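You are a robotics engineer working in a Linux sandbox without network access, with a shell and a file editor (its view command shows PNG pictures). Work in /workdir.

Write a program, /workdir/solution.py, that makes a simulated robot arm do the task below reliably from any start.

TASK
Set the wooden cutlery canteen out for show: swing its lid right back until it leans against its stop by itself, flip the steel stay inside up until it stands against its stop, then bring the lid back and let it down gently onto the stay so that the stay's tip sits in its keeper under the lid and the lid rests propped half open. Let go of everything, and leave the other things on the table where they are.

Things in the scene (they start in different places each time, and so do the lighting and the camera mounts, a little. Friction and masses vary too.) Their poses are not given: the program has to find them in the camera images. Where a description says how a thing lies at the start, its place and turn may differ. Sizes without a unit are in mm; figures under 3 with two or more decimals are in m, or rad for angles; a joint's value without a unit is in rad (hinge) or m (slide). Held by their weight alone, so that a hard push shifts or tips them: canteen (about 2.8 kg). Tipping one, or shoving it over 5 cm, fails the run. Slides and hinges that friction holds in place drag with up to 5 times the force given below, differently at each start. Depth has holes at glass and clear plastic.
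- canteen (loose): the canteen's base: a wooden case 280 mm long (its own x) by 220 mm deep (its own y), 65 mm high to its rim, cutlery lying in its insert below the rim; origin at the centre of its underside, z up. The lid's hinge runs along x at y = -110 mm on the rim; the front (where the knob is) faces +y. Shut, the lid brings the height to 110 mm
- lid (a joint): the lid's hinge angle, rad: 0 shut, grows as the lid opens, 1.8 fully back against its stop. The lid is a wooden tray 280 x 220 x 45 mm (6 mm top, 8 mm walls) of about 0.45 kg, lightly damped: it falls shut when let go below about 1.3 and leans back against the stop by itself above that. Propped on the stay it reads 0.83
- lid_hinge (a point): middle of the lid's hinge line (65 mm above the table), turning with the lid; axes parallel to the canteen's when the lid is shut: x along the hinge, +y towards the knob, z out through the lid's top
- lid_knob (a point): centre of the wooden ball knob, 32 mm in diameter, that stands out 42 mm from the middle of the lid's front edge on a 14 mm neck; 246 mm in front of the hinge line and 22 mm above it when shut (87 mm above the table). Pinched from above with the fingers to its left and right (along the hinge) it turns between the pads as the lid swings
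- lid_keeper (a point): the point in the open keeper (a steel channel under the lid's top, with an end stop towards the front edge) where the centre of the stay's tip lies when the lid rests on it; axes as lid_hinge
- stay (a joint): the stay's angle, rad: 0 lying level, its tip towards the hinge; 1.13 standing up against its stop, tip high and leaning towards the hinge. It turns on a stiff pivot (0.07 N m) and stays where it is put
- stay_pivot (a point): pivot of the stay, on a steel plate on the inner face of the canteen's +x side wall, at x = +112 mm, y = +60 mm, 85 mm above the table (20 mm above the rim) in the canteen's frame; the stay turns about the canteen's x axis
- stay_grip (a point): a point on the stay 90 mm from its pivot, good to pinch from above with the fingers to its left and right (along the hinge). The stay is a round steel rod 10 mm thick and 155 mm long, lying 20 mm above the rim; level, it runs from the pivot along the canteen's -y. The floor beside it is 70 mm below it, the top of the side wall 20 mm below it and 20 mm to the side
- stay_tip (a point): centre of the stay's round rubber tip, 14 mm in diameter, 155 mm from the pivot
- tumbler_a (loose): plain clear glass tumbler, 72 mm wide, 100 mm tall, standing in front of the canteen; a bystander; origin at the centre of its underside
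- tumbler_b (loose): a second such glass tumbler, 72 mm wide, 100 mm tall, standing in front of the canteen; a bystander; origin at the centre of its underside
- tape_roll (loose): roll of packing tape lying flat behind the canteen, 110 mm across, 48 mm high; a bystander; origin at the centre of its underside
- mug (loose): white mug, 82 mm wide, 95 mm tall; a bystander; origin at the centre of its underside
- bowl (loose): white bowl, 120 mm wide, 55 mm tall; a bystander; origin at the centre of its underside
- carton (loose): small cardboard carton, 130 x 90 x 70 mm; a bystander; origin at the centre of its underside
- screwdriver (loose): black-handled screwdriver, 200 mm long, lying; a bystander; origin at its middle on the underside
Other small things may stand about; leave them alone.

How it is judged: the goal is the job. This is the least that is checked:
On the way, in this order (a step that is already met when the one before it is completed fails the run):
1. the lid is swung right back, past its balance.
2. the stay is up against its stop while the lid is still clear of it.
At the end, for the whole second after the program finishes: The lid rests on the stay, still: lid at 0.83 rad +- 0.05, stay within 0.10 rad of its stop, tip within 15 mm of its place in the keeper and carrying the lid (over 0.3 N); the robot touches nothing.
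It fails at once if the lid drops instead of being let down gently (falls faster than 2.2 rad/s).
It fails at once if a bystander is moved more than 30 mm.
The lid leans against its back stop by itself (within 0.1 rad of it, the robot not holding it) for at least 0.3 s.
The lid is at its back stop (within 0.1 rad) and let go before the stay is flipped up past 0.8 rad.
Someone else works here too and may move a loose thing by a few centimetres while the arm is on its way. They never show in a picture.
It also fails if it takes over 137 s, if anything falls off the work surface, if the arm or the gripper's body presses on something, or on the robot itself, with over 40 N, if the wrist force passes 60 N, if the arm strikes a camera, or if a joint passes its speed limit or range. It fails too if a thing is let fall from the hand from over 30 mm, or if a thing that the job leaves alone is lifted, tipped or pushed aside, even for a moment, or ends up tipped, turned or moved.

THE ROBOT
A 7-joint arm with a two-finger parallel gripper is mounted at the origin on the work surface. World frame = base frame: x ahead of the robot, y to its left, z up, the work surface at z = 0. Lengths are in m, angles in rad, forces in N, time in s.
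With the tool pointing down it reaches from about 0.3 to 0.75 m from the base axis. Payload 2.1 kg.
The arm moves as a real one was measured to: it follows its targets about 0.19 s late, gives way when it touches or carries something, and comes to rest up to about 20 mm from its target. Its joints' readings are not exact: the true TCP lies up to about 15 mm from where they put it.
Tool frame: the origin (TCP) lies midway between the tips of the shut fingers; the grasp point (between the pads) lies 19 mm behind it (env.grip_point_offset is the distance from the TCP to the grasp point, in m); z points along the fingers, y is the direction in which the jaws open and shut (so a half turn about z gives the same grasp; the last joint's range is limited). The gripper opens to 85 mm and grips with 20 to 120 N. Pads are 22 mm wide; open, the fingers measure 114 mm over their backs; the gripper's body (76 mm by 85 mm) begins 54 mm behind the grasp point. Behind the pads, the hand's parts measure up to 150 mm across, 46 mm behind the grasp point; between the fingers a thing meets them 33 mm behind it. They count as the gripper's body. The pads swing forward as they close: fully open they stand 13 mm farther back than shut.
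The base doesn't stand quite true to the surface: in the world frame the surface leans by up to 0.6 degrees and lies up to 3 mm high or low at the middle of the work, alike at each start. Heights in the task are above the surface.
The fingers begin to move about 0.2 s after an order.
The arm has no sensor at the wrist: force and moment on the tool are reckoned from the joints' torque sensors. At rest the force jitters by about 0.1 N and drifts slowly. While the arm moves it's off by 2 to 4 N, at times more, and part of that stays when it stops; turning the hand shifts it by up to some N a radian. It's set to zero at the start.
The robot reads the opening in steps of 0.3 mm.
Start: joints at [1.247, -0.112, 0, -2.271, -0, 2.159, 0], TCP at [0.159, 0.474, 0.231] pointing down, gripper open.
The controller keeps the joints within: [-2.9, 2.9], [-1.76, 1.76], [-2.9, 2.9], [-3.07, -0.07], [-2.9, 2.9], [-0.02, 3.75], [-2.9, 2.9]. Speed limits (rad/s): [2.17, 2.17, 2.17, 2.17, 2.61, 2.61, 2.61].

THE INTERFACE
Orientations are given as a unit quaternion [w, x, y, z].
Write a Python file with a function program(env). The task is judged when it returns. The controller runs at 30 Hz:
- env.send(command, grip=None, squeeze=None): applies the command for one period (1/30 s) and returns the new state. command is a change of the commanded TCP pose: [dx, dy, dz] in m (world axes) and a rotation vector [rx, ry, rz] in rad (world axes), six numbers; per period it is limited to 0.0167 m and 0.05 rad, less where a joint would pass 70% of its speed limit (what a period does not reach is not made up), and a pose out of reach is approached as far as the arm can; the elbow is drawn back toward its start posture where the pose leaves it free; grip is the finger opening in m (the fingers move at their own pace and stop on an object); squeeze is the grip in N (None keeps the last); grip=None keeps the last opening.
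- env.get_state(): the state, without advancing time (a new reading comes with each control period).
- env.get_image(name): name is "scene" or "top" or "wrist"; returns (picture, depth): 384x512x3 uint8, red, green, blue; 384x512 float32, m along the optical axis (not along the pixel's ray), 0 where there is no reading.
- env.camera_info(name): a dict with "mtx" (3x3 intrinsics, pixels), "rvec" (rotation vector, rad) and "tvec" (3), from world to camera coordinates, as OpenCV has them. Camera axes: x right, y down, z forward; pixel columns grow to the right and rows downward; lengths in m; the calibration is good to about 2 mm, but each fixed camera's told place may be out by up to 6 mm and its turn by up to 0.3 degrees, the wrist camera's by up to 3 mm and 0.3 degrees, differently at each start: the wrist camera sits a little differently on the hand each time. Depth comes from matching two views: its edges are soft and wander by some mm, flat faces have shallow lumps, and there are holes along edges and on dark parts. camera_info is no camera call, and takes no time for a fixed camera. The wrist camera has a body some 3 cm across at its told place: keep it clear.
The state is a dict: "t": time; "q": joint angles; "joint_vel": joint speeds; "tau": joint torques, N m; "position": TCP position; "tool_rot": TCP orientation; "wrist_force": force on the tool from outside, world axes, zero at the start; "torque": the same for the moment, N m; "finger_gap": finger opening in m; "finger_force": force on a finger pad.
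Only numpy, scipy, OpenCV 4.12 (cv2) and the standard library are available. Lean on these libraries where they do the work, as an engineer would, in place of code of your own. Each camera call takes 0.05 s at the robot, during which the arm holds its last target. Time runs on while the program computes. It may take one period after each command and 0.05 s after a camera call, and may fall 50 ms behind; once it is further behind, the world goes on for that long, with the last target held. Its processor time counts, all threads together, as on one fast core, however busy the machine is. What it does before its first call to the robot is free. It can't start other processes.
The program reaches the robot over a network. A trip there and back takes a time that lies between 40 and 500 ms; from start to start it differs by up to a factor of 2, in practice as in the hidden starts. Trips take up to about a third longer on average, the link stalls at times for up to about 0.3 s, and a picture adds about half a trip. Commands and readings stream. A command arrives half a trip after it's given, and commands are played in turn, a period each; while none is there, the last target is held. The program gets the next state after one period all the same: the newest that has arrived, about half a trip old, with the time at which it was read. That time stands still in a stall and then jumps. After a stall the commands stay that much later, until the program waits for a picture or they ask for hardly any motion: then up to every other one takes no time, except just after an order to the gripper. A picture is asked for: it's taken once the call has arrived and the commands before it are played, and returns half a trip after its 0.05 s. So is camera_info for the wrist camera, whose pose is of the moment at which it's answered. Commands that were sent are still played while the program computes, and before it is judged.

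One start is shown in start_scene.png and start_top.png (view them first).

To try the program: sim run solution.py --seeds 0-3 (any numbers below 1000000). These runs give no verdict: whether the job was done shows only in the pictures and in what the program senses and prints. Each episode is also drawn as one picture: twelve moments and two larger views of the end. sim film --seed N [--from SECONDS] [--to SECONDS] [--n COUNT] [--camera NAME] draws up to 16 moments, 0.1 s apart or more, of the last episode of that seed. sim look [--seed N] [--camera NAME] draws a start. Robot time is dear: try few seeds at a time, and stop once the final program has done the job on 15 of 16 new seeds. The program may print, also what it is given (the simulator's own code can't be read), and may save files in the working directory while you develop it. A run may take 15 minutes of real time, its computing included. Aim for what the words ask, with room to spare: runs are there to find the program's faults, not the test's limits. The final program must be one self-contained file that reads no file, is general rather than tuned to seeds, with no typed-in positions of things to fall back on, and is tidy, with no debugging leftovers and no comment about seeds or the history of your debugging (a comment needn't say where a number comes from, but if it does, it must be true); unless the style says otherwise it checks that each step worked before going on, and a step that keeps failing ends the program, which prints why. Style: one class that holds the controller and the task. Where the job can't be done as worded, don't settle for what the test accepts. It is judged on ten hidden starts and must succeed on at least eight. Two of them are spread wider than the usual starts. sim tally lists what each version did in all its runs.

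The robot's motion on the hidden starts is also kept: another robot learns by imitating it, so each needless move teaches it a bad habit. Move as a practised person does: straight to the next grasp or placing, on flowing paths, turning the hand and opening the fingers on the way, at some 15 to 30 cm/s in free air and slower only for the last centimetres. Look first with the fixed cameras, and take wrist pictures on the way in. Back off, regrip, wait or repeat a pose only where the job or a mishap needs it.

View /workdir/start_scene.png

View /workdir/start_top.png

```bash
cd /workdir; ls -la; sim --help; sim run --help; sim look --help; sim film --help; nproc; python3 -c "import matplotlib; print(matplotlib.__version__)"
```

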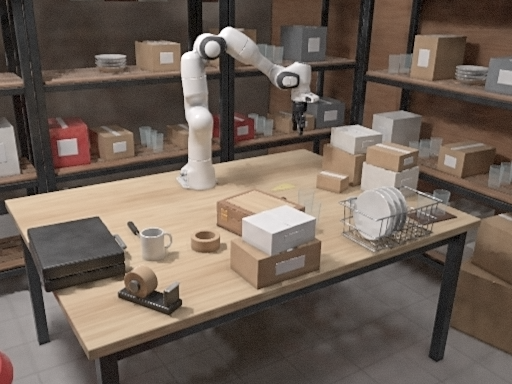

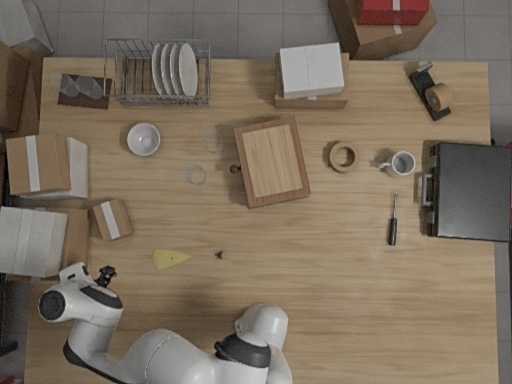

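```text
total 576
drwxr-xr-x  3 agent agent   4096 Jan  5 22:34 .
drwxr-xr-x 23 root  root    4096 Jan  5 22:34 ..
drwxr-xr-x  2 agent agent   4096 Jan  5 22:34 pics
-rw-r--r--  1 agent agent 302606 Jan  1  1970 start_scene.png
-rw-r--r--  1 agent agent 274099 Jan  1  1970 start_top.png
usage: sim [-h] {run,look,film,tally} ...

positional arguments:
  {run,look,film,tally}

options:
  -h, --help            show this help message and exit
usage: sim run [-h] [--seeds SEEDS] [--film] program

positional arguments:
  program

options:
  -h, --help     show this help message and exit
  --seeds SEEDS
  --film
usage: sim look [-h] [--seed SEED] [--camera CAMERA]

options:
  -h, --help       show this help message and exit
  --seed SEED
  --camera CAMERA
usage: sim film [-h] [--seed SEED] [--from START] [--to STOP] [--n N]
                [--camera CAMERA]

options:
  -h, --help       show this help message and exit
  --seed SEED
  --from START
  --to STOP
  --n N
  --camera CAMERA
4
Traceback (most recent call last):
  File "<string>", line 1, in <module>
    import matplotlib; print(matplotlib.__version__)
    ^^^^^^^^^^^^^^^^^
ModuleNotFoundError: No module named 'matplotlib'
```

```bash
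cd /workdir; for s in 1 2 3 4 5 6 7 8; do sim look --seed $s --camera top; done; sim look --seed 1 --camera wrist; ls pics; sim tally
```

```text
picture: /workdir/pics/look_1.png
picture: /workdir/pics/look_2.png
picture: /workdir/pics/look_3.png
picture: /workdir/pics/look_4.png
picture: /workdir/pics/look_5.png
picture: /workdir/pics/look_6.png
picture: /workdir/pics/look_7.png
picture: /workdir/pics/look_8.png
picture: /workdir/pics/look_9.png
look_1.png
look_2.png
look_3.png
look_4.png
look_5.png
look_6.png
look_7.png
look_8.png
look_9.png
no runs yet
```

```bash
cd /workdir; python3 -c "
import cv2,numpy as np
I=[cv2.imread(f'pics/look_{i}.png') for i in range(1,10)]
print(I[0].shape)
cv2.imwrite('m.png',np.vstack([np.hstack(I[i:i+3]) for i in (0,3,6)]))"
```

View /workdir/m.png

```text
(384, 512, 3)
```

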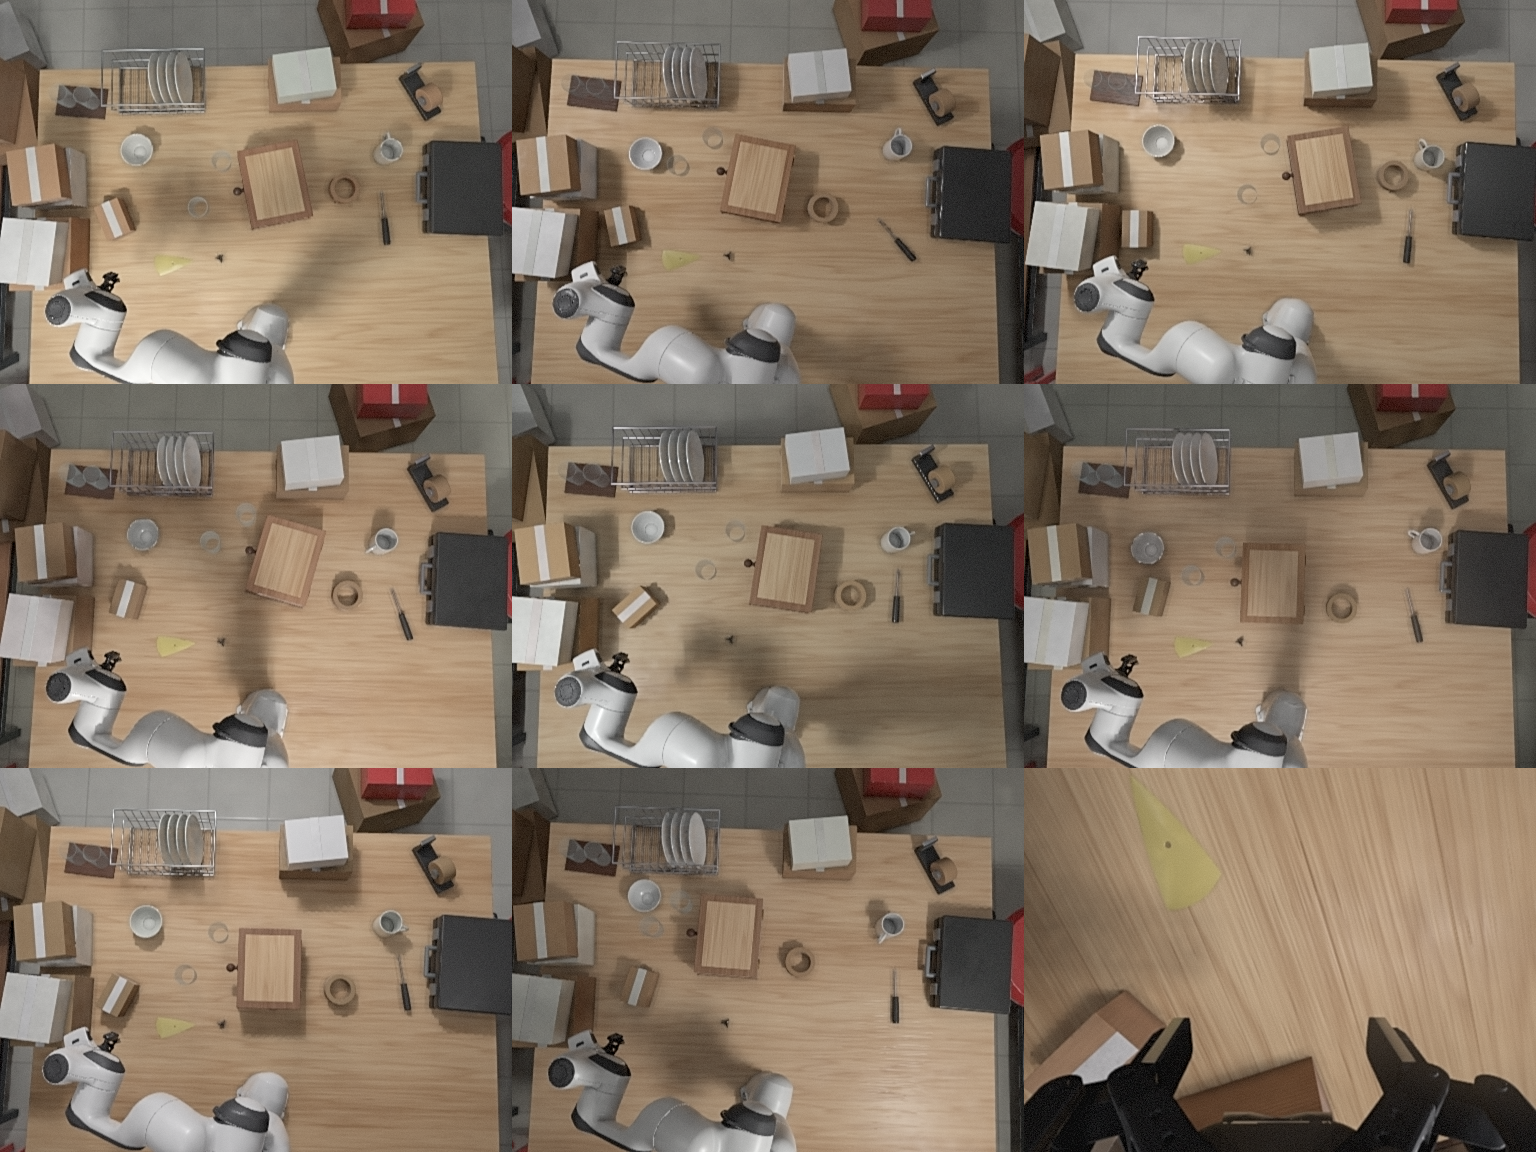

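```bash
cd /workdir; mkdir -p d; cat > probe.py <<'E'
import numpy as np, pickle, time
def program(env):
    o={'s':env.get_state()}
    for n in ('top','scene','wrist'):
        o[n]=(env.get_image(n),env.camera_info(n)); print(n,env.get_state()['t'])
    print(o['s'],o['top'][1],o['wrist'][1],o['scene'][1],env.grip_point_offset)
    pickle.dump(o,open('d/p_%d.pkl'%(abs(o['top'][1]['tvec'][0])*1e5),'wb'))
E
sim run probe.py --seeds 1-2; ls d
```

```text
seed 1: ran (3.17 s)
  peaks (forces smoothed over 0.04 s; joint_speed as a share of its limit): {'wrist_N': 0.04, 'joint_speed': 0.0}
  printed:
    top 0.3583
    scene 0.7917
    wrist 1.6667
    {'t': 0.0, 'q': array([ 1.24700033e+00, -1.06833054e-01,  1.63748950e-07, -2.27151170e+00,
            2.15244373e-07,  2.15902828e+00, -6.68984579e-07]), 'joint_vel': array([-0.00093975,  0.00028122,  0.0009179 ,  0.00052531,  0.0002804 ,
            0.00088028,  0.00070096]), 'tau': array([ -0.04343618, -27.27928483,  -0.10135621,  22.83493104,
             0.60220861,   2.5779799 ,   0.16187038]), 'position': array([0.15881762, 0.47322453, 0.22859673]), 'tool_rot': array([ 0.0016495 ,  0.81183631,  0.58387826, -0.00229364]), 'wrist_force': array([0., 0., 0.]), 'torque': array([ 0.00249458, -0.00570749,  0.00168862]), 'finger_force': 0.0, 'finger_gap': 0.085407} {'mtx': array([[419.94387466,   0.        , 261.54669394],
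           [  0.        , 419.94387466, 191.9780204 ],
           [  0.        ,   0.        ,   1.        ]]), 'rvec': array([ 2.14101178, -2.18598755,  0.09519294]), 'tvec': array([0.01458018, 0.47928532, 1.53835734])} {'mtx': array([[298.80495263,   0.        , 257.61748906],
           [  0.        , 298.80495263, 192.8752693 ],
           [  0.        ,   0.        ,   1.        ]]), 'rvec': array([-0.49218512, -3.02124933, -0.45114807]), 'tvec': array([ 0.00081212, -0.51507918,  0.23231608])} {'mtx': array([[524.74446466,   0.        , 256.75177502],
           [  0.        , 524.74446466, 202.95919273],
           [  0.        ,   0.        ,   1.        ]]), 'rvec': array([ 1.7459722 ,  0.94629084, -0.62898339]), 'tvec': array([-0.26997827, -0.06923247,  2.56773219])} 0.0187
seed 2: ran (4.15 s)
  peaks (forces smoothed over 0.04 s; joint_speed as a share of its limit): {'wrist_N': 0.04, 'joint_speed': 0.0}
  printed:
    top 0.5
    scene 1.3
    wrist 2.625
    {'t': 0.0, 'q': array([ 1.24700243e+00, -1.06833001e-01,  1.16590101e-06, -2.27151030e+00,
           -1.48000748e-06,  2.15902953e+00,  3.69442653e-07]), 'joint_vel': array([ 0.00051827,  0.00067504,  0.00044371, -0.00104819,  0.00015855,
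            0.00037664,  0.00039584]), 'tau': array([ -0.04914153, -27.31364025,  -0.15729656,  22.78996795,
             0.57912151,   2.56614485,   0.12197122]), 'position': array([0.15881677, 0.47322581, 0.22859744]), 'tool_rot': array([ 0.00164936,  0.81183544,  0.58387948, -0.00229214]), 'wrist_force': array([0., 0., 0.]), 'torque': array([ 0.00062825,  0.00327763, -0.00178512]), 'finger_force': 0.0, 'finger_gap': 0.085407} {'mtx': array([[419.94387466,   0.        , 261.54669394],
           [  0.        , 419.94387466, 191.9780204 ],
           [  0.        ,   0.        ,   1.        ]]), 'rvec': array([ 2.19185853, -2.15909687,  0.11755963]), 'tvec': array([-0.01817519,  0.48733772,  1.54381556])} {'mtx': array([[298.80495263,   0.        , 257.61748906],
           [  0.        , 298.80495263, 192.8752693 ],
           [  0.        ,   0.        ,   1.        ]]), 'rvec': array([-0.4921846 , -3.02124915, -0.45114746]), 'tvec': array([ 0.00080612, -0.51507737,  0.23231729])} {'mtx': array([[524.74446466,   0.        , 256.75177502],
           [  0.        , 524.74446466, 202.95919273],
           [  0.        ,   0.        ,   1.        ]]), 'rvec': array([ 1.7695336 ,  0.94379516, -0.65901565]), 'tvec': array([-0.25440188, -0.07298612,  2.5793027 ])} 0.0187
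2 run
p_1458.pkl
p_1817.pkl
```

```bash
cd /workdir; cat > u.py <<'E'
import numpy as np, cv2, pickle
from scipy.spatial.transform import Rotation as Ro
np.set_printoptions(precision=4,suppress=True,linewidth=160)
def cloud(d,ci):
    K=ci['mtx'];R=cv2.Rodrigues(ci['rvec'])[0]
    v,u=np.indices(d.shape)
    P=np.stack([(u-K[0,2])/K[0,0]*d,(v-K[1,2])/K[1,1]*d,d],-1)
    return (P-ci['tvec'])@R
def hm(P,d,lo=-.02,hi=.15):
    im=cv2.applyColorMap(np.uint8(np.clip((P[...,2]-lo)/(hi-lo),0,1)*255),cv2.COLORMAP_TURBO);im[d==0]=0;return im
DH=[(0,.333,0),(0,0,-np.pi/2),(0,.316,np.pi/2),(.0825,0,np.pi/2),(-.0825,.384,-np.pi/2),(0,0,np.pi/2),(.088,.107,np.pi/2)]
def fk(q,all=False):
    T=np.eye(4);L=[]
    for (a,d,al),t in zip(DH,q):
        c,s,ca,sa=np.cos(t),np.sin(t),np.cos(al),np.sin(al)
        T=T@np.array([[c,-s,0,a],[s*ca,c*ca,-sa,-d*sa],[s*sa,c*sa,ca,d*ca],[0,0,0,1]]);L.append(T)
    return L if all else T
E
python3 -c "
from u import *
o=pickle.load(open('d/p_1458.pkl','rb'))
s=o['s'];R=Ro.from_quat(s['tool_rot'],scalar_first=True).as_matrix();print(R)
T=fk(s['q']);print(T[:3,:3].T@(s['position']-T[:3,3]),T[:3,:3].T@R)
rows=[]
for n in ('top','scene','wrist'):
    (im,d),ci=o[n];P=cloud(d,ci);Rc=cv2.Rodrigues(ci['rvec'])[0];c=-Rc.T@ci['tvec'];print(n,c)
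    if n=='wrist':print(R.T@(c-s['position']),R.T@Rc.T,d[d>0].min())
    a=[im[...,::-1],hm(P,d)]
    if n=='top':a=[cv2.resize(x[120:248,180:351],(512,384),interpolation=cv2.INTER_NEAREST) for x in a]
    rows.append(np.hstack(a))
cv2.imwrite('m.png',np.vstack(rows))
import scipy;print(scipy.__version__)"
```

View /workdir/m.png

```text
[[ 0.3182  0.948  -0.0018]
 [ 0.948  -0.3182 -0.0054]
 [-0.0057 -0.     -1.    ]]
[ 0.     -0.      0.1734] [[ 1. -0.  0.]
 [ 0.  1. -0.]
 [-0.  0.  1.]]
top [ 0.3221 -0.0138  1.5788]
scene [ 2.1563 -1.1394  0.8503]
wrist [0.1356 0.4025 0.3727]
[-0.0752  0.0005 -0.1436] [[-0.0008  0.9547  0.2975]
 [-1.     -0.0008 -0.0003]
 [-0.     -0.2975  0.9547]] 0.06220602
1.16.1
```

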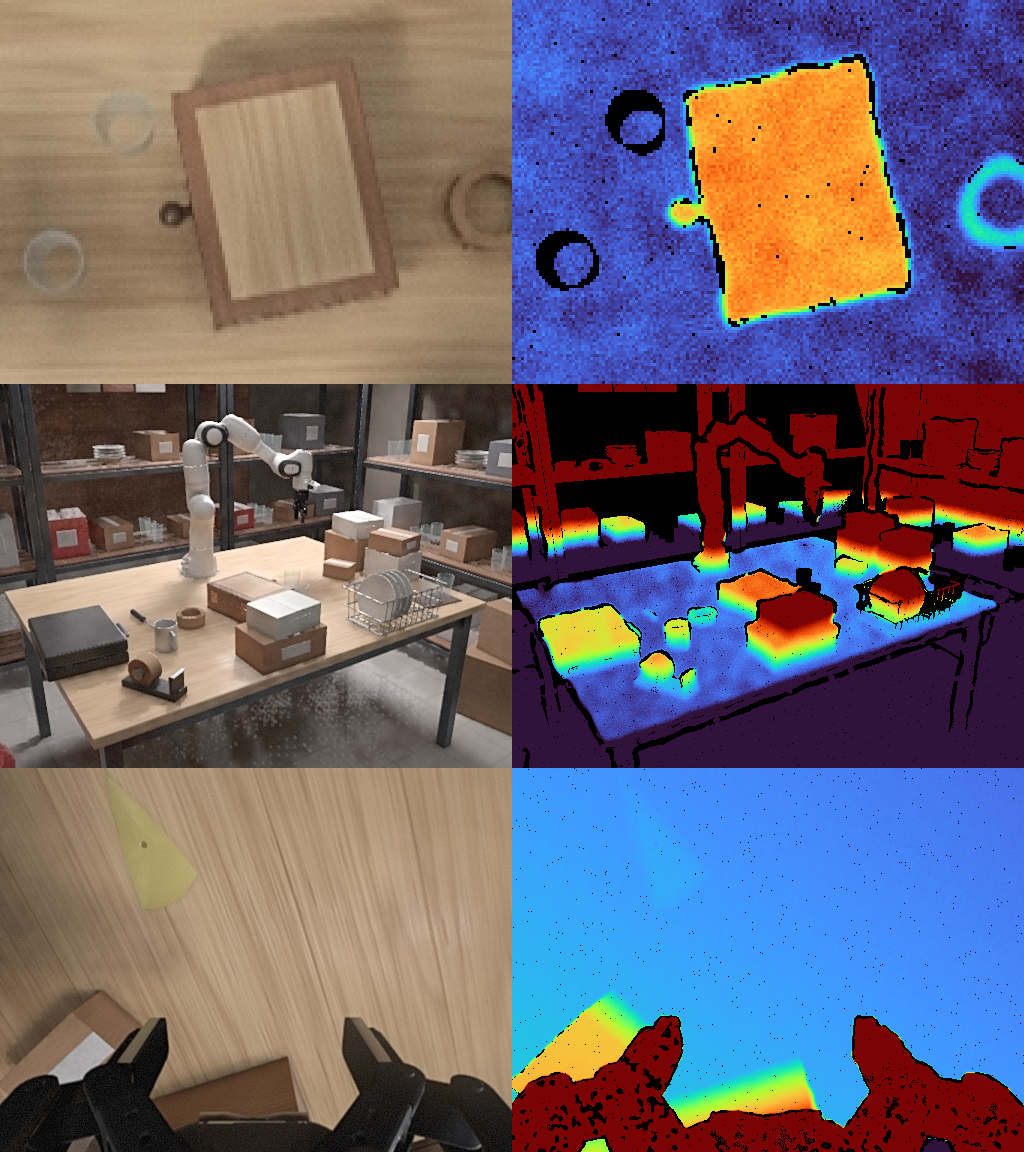

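```bash
cd /workdir; cat > probe.py <<'E'
import numpy as np, pickle, cv2
from scipy.spatial.transform import Rotation as Ro
def cloud(d,ci):
    K=ci['mtx'];R=cv2.Rodrigues(ci['rvec'])[0]
    v,u=np.indices(d.shape)
    P=np.stack([(u-K[0,2])/K[0,0]*d,(v-K[1,2])/K[1,1]*d,d],-1)
    return (P-ci['tvec'])@R
def program(env):
    s=env.get_state();log=[];pics=[]
    im,d=env.get_image('top');ci=env.camera_info('top');P=cloud(d,ci);pics.append((im,d,ci,s,s))
    m=np.uint8((abs(P[...,2]-.11)<.025)&(d>0));m=cv2.morphologyEx(m,cv2.MORPH_CLOSE,np.ones((3,3)))
    m=cv2.morphologyEx(m,cv2.MORPH_OPEN,cv2.getStructuringElement(cv2.MORPH_ELLIPSE,(15,15)))
    n,l=cv2.connectedComponents(m);c=[]
    for i in range(1,n):
        r=cv2.minAreaRect(np.float32(P[(l==i)&(d>0)][:,:2]));c.append((abs(max(r[1])-.28)+abs(min(r[1])-.22),r))
    r=min(c)[1];print(sorted(c))
    yaw=np.radians(r[2]+(90 if r[1][0]<r[1][1] else 0));yaw=(yaw+np.pi/2)%np.pi-np.pi/2
    C=Ro.from_euler('z',yaw);o=np.r_[r[0],0]
    W=lambda *p:o+C.apply(p)
    def tool(t):return C*Ro.from_euler('x',-t)*Ro.from_matrix([[0,1,0],[1,0,0],[0,0,-1]])
    st={'p':s['position'].copy(),'R':Ro.from_quat(s['tool_rot'],scalar_first=True)}
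    def step(p,R):
        s=env.send(np.r_[p-st['p'],(R*st['R'].inv()).as_rotvec()]);st['p']=p;st['R']=R;log.append((p,R.as_quat(),s))
    def go(p,R,T,w=1.):
        p0,R0=st['p'],st['R'];n=int(T*30);rv=(R*R0.inv()).as_rotvec()
        for i in range(1,n+1):
            u=i/n;u=u**3*(10-15*u+6*u*u);step(p0+(p-p0)*u,Ro.from_rotvec(rv*u)*R0)
        for i in range(int(w*30)):step(p,R)
    def pic():
        im,d=env.get_image('wrist');s=env.get_state();pics.append((im,d,env.camera_info('wrist'),s,env.get_state()))
    pic()
    go(W(0,.136,.19),tool(0),2.5,1.5);pic()
    go(W(0,.136,.135),tool(0),1);pic()
    go(st['p']+[.01,0,0],tool(0),.5);go(st['p']+[0,.01,0],tool(0),.5);go(st['p']+[0,0,.01],tool(0),.5)
    go(W(0,-.187,.30),tool(0),2.5);pic()
    go(W(.112,-.03,.16),tool(.3),2);pic()
    go(W(.112,.02,.2),tool(.7),1.5);pic()
    pickle.dump((log,pics,o,yaw),open('d/id.pkl','wb'))
E
sim run probe.py --seeds 1
cat >> u.py <<'E'
def plot(panels,fn='m.png',W=1500,H=230):
    out=[]
    cols=[(0,0,220),(0,150,0),(220,0,0),(0,0,0),(0,160,200),(200,0,200),(200,160,0)]
    for name,t,Y in panels:
        Y=np.array(Y).reshape(len(t),-1);im=np.full((H,W,3),255,np.uint8);lo,hi=Y.min(),Y.max()+1e-9
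        X=lambda t:50+(t-t0)/(t1-t0)*(W-60);t0,t1=min(t),max(t);Yy=lambda y:H-15-(y-lo)/(hi-lo)*(H-30)
        st=10**np.floor(np.log10((hi-lo)/2));st*=1 if (hi-lo)/st<10 else 2
        for y in np.arange(np.ceil(lo/st)*st,hi,st):
            cv2.line(im,(50,int(Yy(y))),(W,int(Yy(y))),(215,)*3);cv2.putText(im,'%.3g'%round(y,6),(2,int(Yy(y))+4),0,.4,(0,0,0))
        for x in range(int(t0)+1,int(t1)+1):
            cv2.line(im,(int(X(x)),0),(int(X(x)),H),(215,)*3);cv2.putText(im,str(x),(int(X(x)),H-2),0,.4,(0,0,0))
        for k in range(Y.shape[1]):cv2.polylines(im,[np.int32(np.c_[X(np.array(t)),Yy(Y[:,k])])],False,cols[k%7],1,cv2.LINE_AA)
        cv2.putText(im,name,(60,14),0,.5,(0,0,0));out.append(im)
    cv2.imwrite(fn,np.vstack(out))
E
python3 -c "
from u import *
log,pics,o,yaw=pickle.load(open('d/id.pkl','rb'));print(o,yaw)
t=np.array([l[2]['t'] for l in log]);c=np.array([l[0] for l in log]);p=np.array([l[2]['position'] for l in log])
e=np.array([(Ro.from_quat(l[2]['tool_rot'],scalar_first=True)*Ro.from_quat(l[1]).inv()).as_rotvec() for l in log])
plot([('p',t,np.c_[p,c]),('err mm',t,np.clip((p-c)*1e3,-25,25)),('rot err',t,np.clip(e,-.08,.08)),('F',t,[l[2]['wrist_force'] for l in log]),('dt',t[1:],np.clip(np.diff(t),0,.2))])
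cv2.imwrite('m2.png',np.vstack([np.hstack([np.hstack([x[0][...,::-1],hm(cloud(x[1],x[2]),x[1])]) for x in pics[i:i+2]]) for i in (1,3,5)]))
"
```

View /workdir/m.png

View /workdir/m2.png

```text
seed 1: ran (26.52 s)
  peaks (forces smoothed over 0.04 s; joint_speed as a share of its limit): {'wrist_N': 0.93, 'joint_speed': 0.43}
  printed:
    [(0.0034529840946197765, ((0.5060654282569885, -0.042133793234825134), (0.27829408645629883, 0.22174707055091858), 10.347467422485352))]
seed 1 drawn, picture: /workdir/pics/film_3_1.png
1 run
[ 0.5061 -0.0421  0.    ] 0.1805973757652206
```

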